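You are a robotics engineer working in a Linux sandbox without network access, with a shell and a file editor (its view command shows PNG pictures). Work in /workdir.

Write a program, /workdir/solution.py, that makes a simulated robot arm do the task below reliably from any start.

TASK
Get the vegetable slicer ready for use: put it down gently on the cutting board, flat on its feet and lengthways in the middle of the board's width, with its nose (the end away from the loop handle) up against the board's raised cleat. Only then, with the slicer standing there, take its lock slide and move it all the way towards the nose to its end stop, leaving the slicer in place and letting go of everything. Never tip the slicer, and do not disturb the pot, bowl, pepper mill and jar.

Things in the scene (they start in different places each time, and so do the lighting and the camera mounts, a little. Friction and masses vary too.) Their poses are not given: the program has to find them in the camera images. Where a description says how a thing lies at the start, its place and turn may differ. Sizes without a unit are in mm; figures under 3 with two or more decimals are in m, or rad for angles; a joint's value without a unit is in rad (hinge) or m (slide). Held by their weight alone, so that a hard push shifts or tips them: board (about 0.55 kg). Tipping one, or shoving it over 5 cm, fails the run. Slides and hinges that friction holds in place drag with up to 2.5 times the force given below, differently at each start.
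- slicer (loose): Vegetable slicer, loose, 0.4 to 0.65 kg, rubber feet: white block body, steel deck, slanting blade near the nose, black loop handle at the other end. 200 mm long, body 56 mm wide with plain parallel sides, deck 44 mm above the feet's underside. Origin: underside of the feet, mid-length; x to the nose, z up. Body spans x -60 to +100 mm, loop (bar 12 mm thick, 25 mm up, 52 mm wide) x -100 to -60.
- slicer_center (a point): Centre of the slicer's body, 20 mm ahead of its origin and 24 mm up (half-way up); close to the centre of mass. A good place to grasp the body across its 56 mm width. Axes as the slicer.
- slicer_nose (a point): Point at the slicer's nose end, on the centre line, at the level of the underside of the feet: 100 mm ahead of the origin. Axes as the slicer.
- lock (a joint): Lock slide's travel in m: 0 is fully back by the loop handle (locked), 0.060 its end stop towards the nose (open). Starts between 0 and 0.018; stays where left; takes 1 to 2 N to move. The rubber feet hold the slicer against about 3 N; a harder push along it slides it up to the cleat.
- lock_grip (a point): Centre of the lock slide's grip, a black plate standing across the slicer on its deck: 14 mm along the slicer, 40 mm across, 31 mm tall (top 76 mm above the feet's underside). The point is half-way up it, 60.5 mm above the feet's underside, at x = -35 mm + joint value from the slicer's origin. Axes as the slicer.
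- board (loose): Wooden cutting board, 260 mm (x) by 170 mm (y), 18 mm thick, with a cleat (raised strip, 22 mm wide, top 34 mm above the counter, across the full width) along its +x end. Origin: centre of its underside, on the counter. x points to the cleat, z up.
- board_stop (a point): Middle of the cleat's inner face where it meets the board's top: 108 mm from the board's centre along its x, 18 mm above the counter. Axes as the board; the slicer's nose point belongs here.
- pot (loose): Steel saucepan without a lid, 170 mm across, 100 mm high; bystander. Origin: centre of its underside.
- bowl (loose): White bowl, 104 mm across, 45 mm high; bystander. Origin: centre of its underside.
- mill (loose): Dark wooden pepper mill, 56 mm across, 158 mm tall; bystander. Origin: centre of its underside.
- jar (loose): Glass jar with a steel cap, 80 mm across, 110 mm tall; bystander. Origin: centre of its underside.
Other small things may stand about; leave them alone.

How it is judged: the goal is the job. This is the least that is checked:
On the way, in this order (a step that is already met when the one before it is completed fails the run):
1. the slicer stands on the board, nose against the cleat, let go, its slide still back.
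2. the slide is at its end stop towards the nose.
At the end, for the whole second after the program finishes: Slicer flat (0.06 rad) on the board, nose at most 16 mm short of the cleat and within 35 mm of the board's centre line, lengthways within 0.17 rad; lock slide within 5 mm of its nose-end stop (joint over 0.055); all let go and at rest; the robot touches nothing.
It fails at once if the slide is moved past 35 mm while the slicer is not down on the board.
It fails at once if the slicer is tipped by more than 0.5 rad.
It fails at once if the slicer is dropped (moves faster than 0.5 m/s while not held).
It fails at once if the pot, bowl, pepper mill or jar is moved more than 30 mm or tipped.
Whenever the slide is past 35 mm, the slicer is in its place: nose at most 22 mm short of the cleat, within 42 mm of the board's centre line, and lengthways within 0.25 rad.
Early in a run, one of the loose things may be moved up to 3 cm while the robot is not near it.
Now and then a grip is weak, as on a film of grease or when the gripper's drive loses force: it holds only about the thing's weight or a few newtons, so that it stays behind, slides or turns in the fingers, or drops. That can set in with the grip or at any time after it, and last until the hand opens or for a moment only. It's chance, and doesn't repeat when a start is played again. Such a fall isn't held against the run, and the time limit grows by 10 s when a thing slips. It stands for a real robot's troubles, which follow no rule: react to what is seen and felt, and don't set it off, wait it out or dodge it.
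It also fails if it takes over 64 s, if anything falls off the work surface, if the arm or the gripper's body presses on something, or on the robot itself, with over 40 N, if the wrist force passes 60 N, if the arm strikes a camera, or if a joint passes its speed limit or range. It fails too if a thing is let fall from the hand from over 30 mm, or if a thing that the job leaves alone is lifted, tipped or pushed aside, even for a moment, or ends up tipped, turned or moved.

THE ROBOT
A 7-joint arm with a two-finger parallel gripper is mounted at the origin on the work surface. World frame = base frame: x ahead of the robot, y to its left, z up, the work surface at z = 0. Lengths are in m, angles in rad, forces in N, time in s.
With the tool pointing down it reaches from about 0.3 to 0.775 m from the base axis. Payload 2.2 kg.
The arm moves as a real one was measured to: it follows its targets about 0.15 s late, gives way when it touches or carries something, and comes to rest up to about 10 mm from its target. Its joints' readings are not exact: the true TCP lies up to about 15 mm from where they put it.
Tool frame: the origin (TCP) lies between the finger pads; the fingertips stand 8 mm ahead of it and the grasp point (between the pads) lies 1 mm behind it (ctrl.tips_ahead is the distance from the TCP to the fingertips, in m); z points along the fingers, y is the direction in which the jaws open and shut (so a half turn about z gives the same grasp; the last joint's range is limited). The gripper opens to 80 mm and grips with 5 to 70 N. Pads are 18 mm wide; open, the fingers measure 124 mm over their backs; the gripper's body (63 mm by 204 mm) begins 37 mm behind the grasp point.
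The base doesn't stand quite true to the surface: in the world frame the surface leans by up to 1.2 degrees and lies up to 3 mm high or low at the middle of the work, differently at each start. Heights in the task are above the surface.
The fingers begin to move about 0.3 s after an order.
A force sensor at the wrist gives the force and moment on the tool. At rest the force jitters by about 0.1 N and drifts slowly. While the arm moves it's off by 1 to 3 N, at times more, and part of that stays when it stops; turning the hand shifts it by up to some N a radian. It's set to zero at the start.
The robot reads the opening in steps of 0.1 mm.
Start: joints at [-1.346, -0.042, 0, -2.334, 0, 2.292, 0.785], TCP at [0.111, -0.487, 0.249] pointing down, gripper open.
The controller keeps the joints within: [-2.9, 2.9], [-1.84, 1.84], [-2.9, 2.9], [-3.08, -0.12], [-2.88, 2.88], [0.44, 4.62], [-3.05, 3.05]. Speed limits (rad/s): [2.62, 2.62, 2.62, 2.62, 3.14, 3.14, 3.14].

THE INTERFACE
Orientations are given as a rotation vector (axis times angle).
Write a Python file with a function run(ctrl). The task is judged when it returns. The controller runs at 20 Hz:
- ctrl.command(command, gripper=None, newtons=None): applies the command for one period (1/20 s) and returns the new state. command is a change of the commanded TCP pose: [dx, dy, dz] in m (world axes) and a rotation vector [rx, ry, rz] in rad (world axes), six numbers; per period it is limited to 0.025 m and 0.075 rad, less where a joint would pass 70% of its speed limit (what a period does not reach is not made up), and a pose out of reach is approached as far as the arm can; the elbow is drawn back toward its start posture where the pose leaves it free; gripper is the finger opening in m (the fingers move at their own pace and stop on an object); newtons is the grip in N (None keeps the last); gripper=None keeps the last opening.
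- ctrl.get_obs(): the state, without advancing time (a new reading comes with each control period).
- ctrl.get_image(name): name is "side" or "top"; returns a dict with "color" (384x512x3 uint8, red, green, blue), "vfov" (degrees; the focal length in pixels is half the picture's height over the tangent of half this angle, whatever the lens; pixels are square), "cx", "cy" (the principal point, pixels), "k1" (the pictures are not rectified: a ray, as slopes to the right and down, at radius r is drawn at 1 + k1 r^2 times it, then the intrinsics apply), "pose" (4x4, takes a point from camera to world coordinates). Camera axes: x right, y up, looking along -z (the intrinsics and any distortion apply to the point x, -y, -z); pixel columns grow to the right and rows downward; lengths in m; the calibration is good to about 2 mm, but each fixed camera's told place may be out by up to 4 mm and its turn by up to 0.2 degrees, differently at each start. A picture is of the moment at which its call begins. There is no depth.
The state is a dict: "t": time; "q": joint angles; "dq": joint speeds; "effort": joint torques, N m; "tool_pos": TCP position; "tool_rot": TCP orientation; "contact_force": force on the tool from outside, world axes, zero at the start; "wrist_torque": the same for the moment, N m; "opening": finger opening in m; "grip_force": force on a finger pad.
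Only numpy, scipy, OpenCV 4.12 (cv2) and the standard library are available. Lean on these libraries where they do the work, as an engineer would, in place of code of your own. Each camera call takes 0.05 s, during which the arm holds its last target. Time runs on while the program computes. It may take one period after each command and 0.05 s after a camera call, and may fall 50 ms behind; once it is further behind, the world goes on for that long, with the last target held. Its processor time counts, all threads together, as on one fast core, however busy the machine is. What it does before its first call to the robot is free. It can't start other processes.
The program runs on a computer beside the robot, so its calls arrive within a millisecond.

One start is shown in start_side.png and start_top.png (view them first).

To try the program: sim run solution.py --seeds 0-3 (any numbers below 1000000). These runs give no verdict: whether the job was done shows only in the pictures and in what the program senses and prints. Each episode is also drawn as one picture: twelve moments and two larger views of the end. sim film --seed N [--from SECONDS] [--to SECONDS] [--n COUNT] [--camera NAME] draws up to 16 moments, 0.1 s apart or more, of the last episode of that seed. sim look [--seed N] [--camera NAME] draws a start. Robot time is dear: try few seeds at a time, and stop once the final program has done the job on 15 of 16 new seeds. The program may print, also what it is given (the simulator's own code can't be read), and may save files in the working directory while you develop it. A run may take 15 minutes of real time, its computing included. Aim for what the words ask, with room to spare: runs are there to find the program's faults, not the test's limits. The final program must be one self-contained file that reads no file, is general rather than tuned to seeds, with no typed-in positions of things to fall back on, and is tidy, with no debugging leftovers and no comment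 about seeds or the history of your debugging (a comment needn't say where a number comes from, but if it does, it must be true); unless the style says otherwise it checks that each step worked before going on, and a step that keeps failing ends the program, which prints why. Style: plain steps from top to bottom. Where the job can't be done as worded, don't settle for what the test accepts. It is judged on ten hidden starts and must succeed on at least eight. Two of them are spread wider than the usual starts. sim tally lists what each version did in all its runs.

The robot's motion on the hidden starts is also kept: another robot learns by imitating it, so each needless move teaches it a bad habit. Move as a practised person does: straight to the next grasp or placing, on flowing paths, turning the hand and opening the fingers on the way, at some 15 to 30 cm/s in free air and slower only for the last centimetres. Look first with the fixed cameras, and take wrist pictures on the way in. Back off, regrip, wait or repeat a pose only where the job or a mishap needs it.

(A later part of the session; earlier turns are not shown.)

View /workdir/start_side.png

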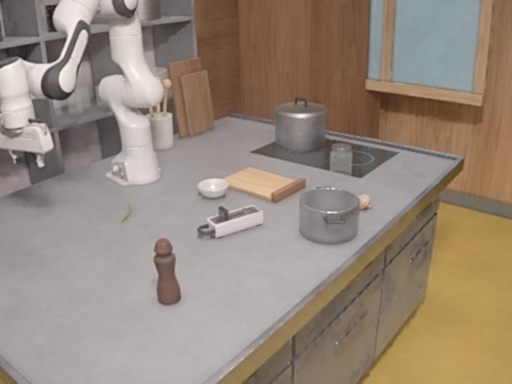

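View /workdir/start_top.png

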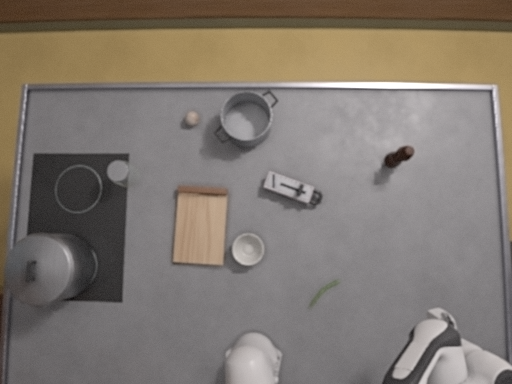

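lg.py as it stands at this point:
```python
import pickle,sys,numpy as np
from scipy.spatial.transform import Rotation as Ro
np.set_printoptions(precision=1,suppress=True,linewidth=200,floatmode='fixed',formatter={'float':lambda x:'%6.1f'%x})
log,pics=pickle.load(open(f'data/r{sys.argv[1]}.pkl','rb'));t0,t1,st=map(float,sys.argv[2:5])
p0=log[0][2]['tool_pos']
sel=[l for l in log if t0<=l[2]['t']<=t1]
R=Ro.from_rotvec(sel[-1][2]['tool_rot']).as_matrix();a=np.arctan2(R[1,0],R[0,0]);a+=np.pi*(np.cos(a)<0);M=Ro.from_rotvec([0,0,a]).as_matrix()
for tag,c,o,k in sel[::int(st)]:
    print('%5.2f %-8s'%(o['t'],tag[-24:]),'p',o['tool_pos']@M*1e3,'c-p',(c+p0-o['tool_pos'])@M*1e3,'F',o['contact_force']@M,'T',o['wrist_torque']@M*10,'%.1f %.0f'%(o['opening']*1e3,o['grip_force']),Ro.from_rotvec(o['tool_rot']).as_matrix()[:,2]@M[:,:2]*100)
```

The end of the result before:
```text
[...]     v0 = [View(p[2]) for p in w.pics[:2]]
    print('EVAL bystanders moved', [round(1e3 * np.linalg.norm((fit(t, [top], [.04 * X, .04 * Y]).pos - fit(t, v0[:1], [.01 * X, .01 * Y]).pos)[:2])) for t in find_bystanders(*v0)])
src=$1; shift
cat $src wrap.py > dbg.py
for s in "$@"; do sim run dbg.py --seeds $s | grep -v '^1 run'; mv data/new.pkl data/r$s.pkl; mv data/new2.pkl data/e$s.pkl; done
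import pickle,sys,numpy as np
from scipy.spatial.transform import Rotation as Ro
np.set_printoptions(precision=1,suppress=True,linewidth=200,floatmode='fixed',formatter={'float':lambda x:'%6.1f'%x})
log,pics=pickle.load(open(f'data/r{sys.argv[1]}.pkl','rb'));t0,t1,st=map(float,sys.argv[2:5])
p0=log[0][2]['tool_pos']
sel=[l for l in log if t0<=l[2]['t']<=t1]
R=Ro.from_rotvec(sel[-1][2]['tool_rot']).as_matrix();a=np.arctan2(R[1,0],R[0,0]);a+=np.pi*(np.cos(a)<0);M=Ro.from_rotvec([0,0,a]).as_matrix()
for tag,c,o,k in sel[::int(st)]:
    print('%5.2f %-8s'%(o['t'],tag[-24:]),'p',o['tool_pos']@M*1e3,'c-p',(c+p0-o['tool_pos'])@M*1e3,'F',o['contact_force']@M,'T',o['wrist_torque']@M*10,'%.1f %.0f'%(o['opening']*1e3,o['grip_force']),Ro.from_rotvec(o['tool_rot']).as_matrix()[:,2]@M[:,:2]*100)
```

```bash
cd /workdir && ls data | head -80; python3 lg.py 202 3.0 7.5 1 | head -100
```

```text
e1.pkl
e10.pkl
e100.pkl
e101.pkl
e102.pkl
e13.pkl
e14.pkl
e18.pkl
e19.pkl
e2.pkl
e202.pkl
e205.pkl
e21.pkl
e22.pkl
e5.pkl
e6.pkl
e7.pkl
e9.pkl
h3.pkl
h4.pkl
h8.pkl
r0.pkl
r1.pkl
r10.pkl
r100.pkl
r101.pkl
r102.pkl
r13.pkl
r14.pkl
r18.pkl
r19.pkl
r2.pkl
r202.pkl
r205.pkl
r21.pkl
r22.pkl
r5.pkl
r6.pkl
r7.pkl
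r9.pkl
s0.pkl
s1.pkl
s10.pkl
s11.pkl
s12.pkl
s13.pkl
s14.pkl
s15.pkl
s16.pkl
s17.pkl
s18.pkl
s19.pkl
s2.pkl
s20.pkl
s21.pkl
s22.pkl
s23.pkl
s3.pkl
s4.pkl
s5.pkl
s6.pkl
s7.pkl
s8.pkl
s9.pkl
 3.02 ce_slicer/pick_up/follow p [ 293.8 -433.8  140.1] c-p [  39.5  -13.3   -6.8] F [  -1.5    0.9    0.9] T [  -0.1    0.1    0.0] 80.5 0 [   3.1   -1.6]
 3.08 ce_slicer/pick_up/follow p [ 307.2 -435.3  140.3] c-p [  40.0  -13.4   -6.9] F [  -0.2    1.4    1.3] T [  -0.1    0.4   -0.0] 80.5 0 [   3.3   -1.4]
 3.12 ce_slicer/pick_up/follow p [ 320.7 -436.9  140.5] c-p [  39.9  -13.5   -7.1] F [  -0.1    0.6    0.2] T [  -0.2    0.3   -0.1] 80.5 0 [   3.4   -1.3]
 3.17 ce_slicer/pick_up/follow p [ 334.3 -438.4  140.5] c-p [  38.9  -13.5   -7.1] F [  -1.6   -2.0    1.9] T [  -0.2    0.2   -0.0] 80.5 0 [   3.5   -1.2]
 3.23 ce_slicer/pick_up/follow p [ 347.7 -439.9  140.5] c-p [  37.1  -13.5   -7.2] F [  -0.7   -1.0    0.9] T [  -0.2    0.1   -0.0] 80.5 0 [   3.6   -1.1]
 3.27 ce_slicer/pick_up/follow p [ 360.8 -441.3  140.3] c-p [  34.7  -13.4   -7.4] F [  -0.9   -0.5    0.1] T [  -0.2   -0.1    0.0] 80.5 0 [   3.7   -0.9]
 3.33 ce_slicer/pick_up/follow p [ 373.2 -442.7  140.0] c-p [  32.0  -13.2   -8.0] F [   0.3   -1.1   -0.8] T [  -0.3   -0.3    0.0] 80.5 0 [   3.8   -0.7]
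 3.38 ce_slicer/pick_up/follow p [ 384.8 -444.1  139.4] c-p [  29.0  -12.8   -9.7] F [   0.3    1.7    0.1] T [  -0.2   -0.3   -0.1] 80.5 0 [   3.8   -0.5]
 3.42 ce_slicer/pick_up/follow p [ 395.3 -445.5  138.5] c-p [  25.3  -12.3  -12.8] F [   1.9   -0.1    1.4] T [  -0.2   -0.5   -0.1] 80.5 0 [   3.8   -0.4]
 3.48 ce_slicer/pick_up/follow p [ 404.7 -446.8  137.0] c-p [  20.3  -11.5  -16.8] F [   1.3   -0.1    1.6] T [  -0.3   -0.6   -0.1] 80.5 0 [   3.7   -0.2]
 3.52 ce_slicer/pick_up/follow p [ 412.6 -448.0  134.4] c-p [  14.7  -11.8  -20.4] F [   1.3    0.0    1.5] T [  -0.3   -0.9   -0.1] 80.5 0 [   3.6   -0.0]
 3.58 ce_slicer/pick_up/follow p [ 418.8 -449.0  130.4] c-p [   9.8  -12.2  -21.9] F [   0.3   -0.1    1.3] T [  -0.2   -1.1   -0.1] 80.5 0 [   3.4    0.2]
 3.62 ce_slicer/pick_up/follow p [ 422.9 -450.1  124.9] c-p [   5.8  -12.4  -18.0] F [   0.9    0.3    0.5] T [  -0.1   -1.1   -0.0] 80.5 0 [   3.0    0.4]
 3.77 slicer/pick_up/go/follow p [ 426.6 -455.4  107.0] c-p [   1.9   -7.8   -5.4] F [  -0.5    0.1   -1.1] T [  -0.7   -0.1    0.0] 80.5 0 [   1.5    1.0]
 3.83 slicer/pick_up/go/follow p [ 426.9 -457.2  103.9] c-p [   1.6   -6.4   -7.7] F [   0.5    0.3   -0.9] T [  -0.7   -0.4   -0.1] 80.5 0 [   1.3    1.0]
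 3.88 slicer/pick_up/go/follow p [ 426.9 -458.7  102.0] c-p [   1.7   -5.1  -11.2] F [   0.4    0.7    0.4] T [  -1.0   -0.4   -0.1] 80.5 0 [   1.1    1.0]
 3.92 slicer/pick_up/go/follow p [ 426.4 -459.5  100.0] c-p [   2.3   -4.2  -14.6] F [   0.3    0.2    0.9] T [  -1.0   -0.4   -0.0] 80.5 0 [   0.8    1.0]
 3.98 slicer/pick_up/go/follow p [ 425.5 -459.6   97.0] c-p [   3.2   -4.0  -17.2] F [  -0.2   -0.2    0.7] T [  -0.9   -0.3   -0.2] 80.5 0 [   0.3    1.1]
 4.03 slicer/pick_up/go/follow p [ 424.5 -459.0   93.0] c-p [   4.4   -4.4  -18.7] F [  -0.7   -0.2    0.1] T [  -0.8   -0.3   -0.1] 80.5 0 [  -0.3    1.3]
 4.08 slicer/pick_up/go/follow p [ 423.6 -457.9   88.1] c-p [   5.7   -5.4  -19.3] F [  -0.2    1.4    0.3] T [  -0.8   -0.4   -0.1] 80.5 0 [  -1.0    1.6]
 4.12 slicer/pick_up/go/follow p [ 422.9 -456.7   82.6] c-p [   7.0   -6.7  -19.4] F [  -0.7    1.3   -0.4] T [  -0.5   -0.1    0.1] 80.5 0 [  -1.8    1.9]
 4.17 slicer/pick_up/go/follow p [ 422.8 -455.7   76.9] c-p [   7.8   -7.9  -19.2] F [  -2.2    0.0   -0.4] T [  -0.4   -0.4   -0.1] 80.5 0 [  -2.3    2.1]
 4.22 slicer/pick_up/go/follow p [ 423.1 -455.3   71.2] c-p [   8.2   -8.7  -19.0] F [  -0.5    0.1    0.6] T [  -0.4   -0.6   -0.1] 80.5 0 [  -2.5    2.1]
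 4.28 slicer/pick_up/go/follow p [ 423.7 -455.3   65.4] c-p [   8.2   -9.2  -18.8] F [  -0.6   -0.1    0.3] T [  -0.4   -0.7   -0.1] 80.5 0 [  -2.5    2.0]
 4.33 slicer/pick_up/go/follow p [ 424.3 -455.5   59.7] c-p [   8.1   -9.5  -18.3] F [  -0.1    0.3   -0.3] T [  -0.3   -0.8   -0.1] 80.5 0 [  -2.4    1.7]
 4.38 slicer/pick_up/go/follow p [ 426.3 -457.8   56.3] c-p [   6.5   -7.6  -19.3] F [   0.9   -0.7    8.9] T [  -4.6   -5.7    0.6] 80.4 4 [  -1.5    0.8]
 4.42 slicer/start_afresh/halt p [ 428.4 -460.2   55.3] c-p [   3.7   -4.7   -0.3] F [   0.1    0.5   11.5] T [  -3.8   -3.3    0.0] 80.4 6 [  -0.9   -0.1]
 4.47 t_afresh/release/fingers p [ 430.0 -462.0   54.6] c-p [   2.1   -2.8    0.4] F [   0.9   -0.4    8.4] T [  -3.6   -4.4    0.1] 80.5 4 [  -0.4   -0.8]
 4.53 r/start_afresh/go/follow p [ 430.6 -462.6   54.8] c-p [   1.1   -1.7    1.0] F [  -0.0    0.4    2.3] T [  -0.2   -0.3   -0.1] 80.4 0 [  -0.4   -1.1]
 4.58 r/start_afresh/go/follow p [ 430.6 -462.6   54.8] c-p [   0.5   -1.0    3.6] F [  -0.7    0.9    3.8] T [   0.1    0.7    0.0] 80.4 2 [  -0.5   -1.2]
 4.62 r/start_afresh/go/follow p [ 430.7 -462.7   54.8] c-p [  -0.1   -0.3    9.1] F [  -0.6    1.3    3.0] T [   1.8    0.1    0.1] 80.4 1 [  -0.6   -1.3]
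 4.67 r/start_afresh/go/follow p [ 430.7 -462.8   55.1] c-p [  -0.2   -0.2   15.8] F [  -0.1    1.0    0.6] T [   0.9   -0.1   -0.2] 80.4 0 [  -0.6   -1.4]
 4.72 r/start_afresh/go/follow p [ 430.9 -463.3   56.0] c-p [  -0.3    0.3   23.6] F [  -0.2    0.4   -0.8] T [   0.3   -0.3   -0.1] 80.5 0 [  -0.6   -1.6]
 4.78 r/start_afresh/go/follow p [ 431.4 -464.3   58.6] c-p [  -0.9    1.3   31.6] F [  -0.4   -0.6   -1.2] T [   0.4    0.1   -0.1] 80.1 0 [  -0.3   -1.9]
 4.83 r/start_afresh/go/follow p [ 432.6 -466.0   63.5] c-p [  -2.2    2.9   38.9] F [   1.0   -0.2   -1.3] T [   0.0   -0.3    0.0] 80.0 0 [   0.2   -2.4]
 4.88 r/start_afresh/go/follow p [ 433.9 -467.8   71.0] c-p [  -4.0    4.7   45.4] F [   0.7    0.1   -2.1] T [   0.0   -0.4    0.0] 80.0 0 [   0.6   -2.9]
 4.92 r/start_afresh/go/follow p [ 434.9 -469.4   81.2] c-p [  -6.7    6.4   49.0] F [   0.5   -1.1   -2.0] T [  -0.0   -0.4   -0.1] 80.0 0 [   0.8   -3.4]
 4.97 r/start_afresh/go/follow p [ 435.6 -470.9   94.0] c-p [ -12.0    7.7   49.3] F [  -1.1   -0.0   -1.9] T [   0.1   -0.5   -0.1] 80.0 0 [   0.9   -3.7]
 5.03 r/start_afresh/go/follow p [ 435.7 -472.2  108.8] c-p [ -21.5    8.8   44.2] F [  -0.7    0.9   -0.7] T [   0.2   -0.8    0.2] 80.0 0 [   0.9   -4.0]
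 5.08 r/start_afresh/go/follow p [ 434.6 -473.3  124.6] c-p [ -32.5    9.5   33.7] F [   2.1   -0.7   -1.0] T [  -0.0   -2.0    0.1] 80.0 0 [   0.7   -4.1]
 5.12 r/start_afresh/go/follow p [ 430.7 -474.0  139.4] c-p [ -41.5    9.9   22.0] F [   2.2    0.1    1.2] T [  -0.0   -2.6    0.1] 80.0 0 [   0.4   -4.2]
 5.17 r/start_afresh/go/follow p [ 423.0 -474.4  151.3] c-p [ -46.8    9.9   12.4] F [   2.8    0.1    1.6] T [   0.2   -2.6    0.2] 80.0 0 [  -0.2   -4.1]
 5.22 r/start_afresh/go/follow p [ 411.5 -474.7  159.2] c-p [ -48.5    9.8    6.5] F [   2.2   -0.8    2.2] T [   0.4   -2.0    0.0] 80.0 0 [  -0.8   -4.0]
 5.28 r/start_afresh/go/follow p [ 397.4 -475.0  163.2] c-p [ -47.5    9.8    4.5] F [   1.0   -0.2    1.4] T [  -0.2   -1.7    0.0] 80.0 0 [  -1.5   -3.7]
 5.33 r/start_afresh/go/follow p [ 381.5 -475.1  164.3] c-p [ -44.6    9.6    5.4] F [  -0.0    1.8    0.1] T [   0.0   -0.8   -0.0] 80.0 0 [  -2.3   -3.1]
 5.38 r/start_afresh/go/follow p [ 365.1 -475.1  164.0] c-p [ -41.4    9.2    7.6] F [   0.5    0.4   -0.7] T [   0.0   -0.4    0.0] 80.0 0 [  -3.1   -2.3]
 5.42 r/start_afresh/go/follow p [ 349.4 -475.1  163.6] c-p [ -38.7    8.8   10.0] F [   0.2    0.2   -1.0] T [  -0.1   -0.2   -0.1] 80.0 0 [  -3.9   -1.5]
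 5.47 r/start_afresh/go/follow p [ 334.7 -475.2  163.8] c-p [ -37.2    8.5   11.7] F [   0.5   -0.4   -1.0] T [  -0.1   -0.2   -0.0] 80.0 0 [  -4.3   -0.8]
 5.53 r/start_afresh/go/follow p [ 321.1 -475.4  164.9] c-p [ -36.7    8.4   12.5] F [   1.1    1.9   -0.6] T [  -0.2   -0.7   -0.0] 80.0 0 [  -4.6   -0.4]
 5.58 r/start_afresh/go/follow p [ 308.1 -475.7  166.6] c-p [ -36.7    8.3   12.7] F [   2.6    0.4    0.3] T [  -0.3   -0.9   -0.1] 80.0 0 [  -4.7   -0.2]
 5.62 r/start_afresh/go/follow p [ 295.3 -475.8  168.9] c-p [ -37.0    8.1   12.4] F [   0.8    0.7    0.0] T [  -0.5   -1.0   -0.0] 80.0 0 [  -4.8   -0.0]
 5.67 r/start_afresh/go/follow p [ 282.3 -475.9  171.3] c-p [ -37.2    7.8   12.0] F [   0.9    1.3    0.2] T [  -0.5   -1.0   -0.1] 80.0 0 [  -4.8    0.1]
 5.72 r/start_afresh/go/follow p [ 269.2 -475.9  173.8] c-p [ -37.1    7.5   11.4] F [   1.7   -0.2   -1.8] T [  -0.4   -1.1   -0.0] 80.0 0 [  -4.8    0.2]
 5.78 r/start_afresh/go/follow p [ 255.8 -475.9  176.1] c-p [ -36.8    7.1   11.0] F [   1.0    0.7    0.2] T [  -0.3   -1.0    0.0] 80.0 0 [  -4.9    0.3]
 5.83 r/start_afresh/go/follow p [ 242.3 -476.0  178.4] c-p [ -36.4    6.8   10.7] F [   1.9   -0.4    1.0] T [  -0.4   -1.0    0.0] 80.0 0 [  -4.9    0.4]
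 5.88 r/start_afresh/go/follow p [ 228.7 -476.0  180.6] c-p [ -35.9    6.5   10.5] F [   1.8    0.8    0.9] T [  -0.5   -0.9   -0.1] 80.0 0 [  -4.9    0.5]
 5.92 r/start_afresh/go/follow p [ 215.2 -476.1  182.6] c-p [ -35.5    6.2   10.4] F [   0.5    0.6    0.3] T [  -0.4   -0.9   -0.1] 80.0 0 [  -4.9    0.6]
 5.97 r/start_afresh/go/follow p [ 201.7 -476.2  184.6] c-p [ -35.1    5.9   10.3] F [   0.6   -0.4   -1.3] T [  -0.4   -0.8   -0.1] 80.0 0 [  -4.8    0.6]
 6.03 r/start_afresh/go/follow p [ 188.3 -476.3  186.5] c-p [ -34.8    5.7   10.3] F [   0.1   -0.7   -0.7] T [  -0.5   -0.8    0.0] 80.0 0 [  -4.8    0.7]
 6.08 r/start_afresh/go/follow p [ 175.0 -476.3  188.5] c-p [ -34.6    5.4   10.3] F [   0.4   -0.0   -2.3] T [  -0.5   -0.9    0.1] 80.0 0 [  -4.8    0.8]
 6.12 r/start_afresh/go/follow p [ 161.8 -476.5  190.5] c-p [ -34.4    5.2   10.3] F [  -0.4    1.1   -1.1] T [  -0.5   -0.8    0.0] 80.0 0 [  -4.8    0.8]
 6.17 r/start_afresh/go/follow p [ 148.6 -476.7  192.5] c-p [ -34.1    5.1   10.2] F [   1.2   -0.6   -0.3] T [  -0.6   -0.7   -0.1] 80.0 0 [  -4.7    0.8]
 6.22 r/start_afresh/go/follow p [ 135.4 -476.9  194.5] c-p [ -33.0    5.0   10.0] F [   0.9    1.3   -0.4] T [  -0.5   -0.6    0.1] 80.0 0 [  -4.6    0.8]
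 6.28 r/start_afresh/go/follow p [ 122.4 -477.2  196.5] c-p [ -31.1    4.9    9.6] F [   0.8    0.8   -1.1] T [  -0.5   -0.5   -0.0] 80.0 0 [  -4.5    0.8]
 6.33 r/start_afresh/go/follow p [ 109.7 -477.4  198.4] c-p [ -28.7    4.8    9.2] F [   0.3   -1.5   -2.1] T [  -0.6   -0.4    0.1] 80.0 0 [  -4.4    0.7]
 6.38 r/start_afresh/go/follow p [  97.5 -477.6  200.3] c-p [ -26.1    4.8    8.7] F [   0.2   -1.6   -0.8] T [  -0.6   -0.1   -0.1] 80.0 0 [  -4.2    0.6]
 6.42 r/start_afresh/go/follow p [  86.3 -477.7  202.1] c-p [ -23.4    4.6    8.2] F [   0.7   -0.6   -2.2] T [  -0.5    0.0   -0.0] 80.0 0 [  -4.1    0.5]
 6.47 r/start_afresh/go/follow p [  76.1 -477.7  203.7] c-p [ -21.0    4.5    7.7] F [  -0.0    0.1   -1.9] T [  -0.5    0.1   -0.1] 80.0 0 [  -3.9    0.3]
 6.53 r/start_afresh/go/follow p [  67.0 -477.7  205.2] c-p [ -18.7    4.3    7.2] F [  -0.2    0.2   -0.8] T [  -0.5   -0.0   -0.1] 80.0 0 [  -3.8    0.2]
 6.58 r/start_afresh/go/follow p [  58.9 -477.7  206.5] c-p [ -16.4    5.4    7.7] F [  -1.2   -0.5   -0.4] T [  -0.5    0.0    0.0] 80.0 0 [  -3.6    0.1]
 6.62 r/start_afresh/go/follow p [  51.7 -477.7  207.7] c-p [ -14.1    6.5    8.2] F [  -0.5   -0.2   -0.5] T [  -0.6   -0.1   -0.1] 80.0 0 [  -3.5   -0.0]
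 6.67 r/start_afresh/go/follow p [  45.4 -477.6  208.7] c-p [ -11.8    7.5    8.7] F [  -0.2   -0.7   -0.6] T [  -0.5   -0.1   -0.1] 80.0 0 [  -3.4   -0.2]
 6.72 r/start_afresh/go/follow p [  39.9 -477.3  209.8] c-p [  -9.4    8.3    9.0] F [  -0.9   -0.4   -1.1] T [  -0.7    0.1    0.1] 80.0 0 [  -3.3   -0.3]
 6.78 r/start_afresh/go/follow p [  35.3 -476.8  211.0] c-p [  -6.9    8.9    9.1] F [  -0.7   -0.7    0.6] T [  -0.5    0.2   -0.0] 80.0 0 [  -2.9   -0.4]
 6.83 r/start_afresh/go/follow p [  31.6 -476.0  212.2] c-p [  -4.1    9.3    8.8] F [  -1.0   -0.3   -0.1] T [  -0.4    0.3   -0.1] 80.0 0 [  -2.5   -0.5]
```

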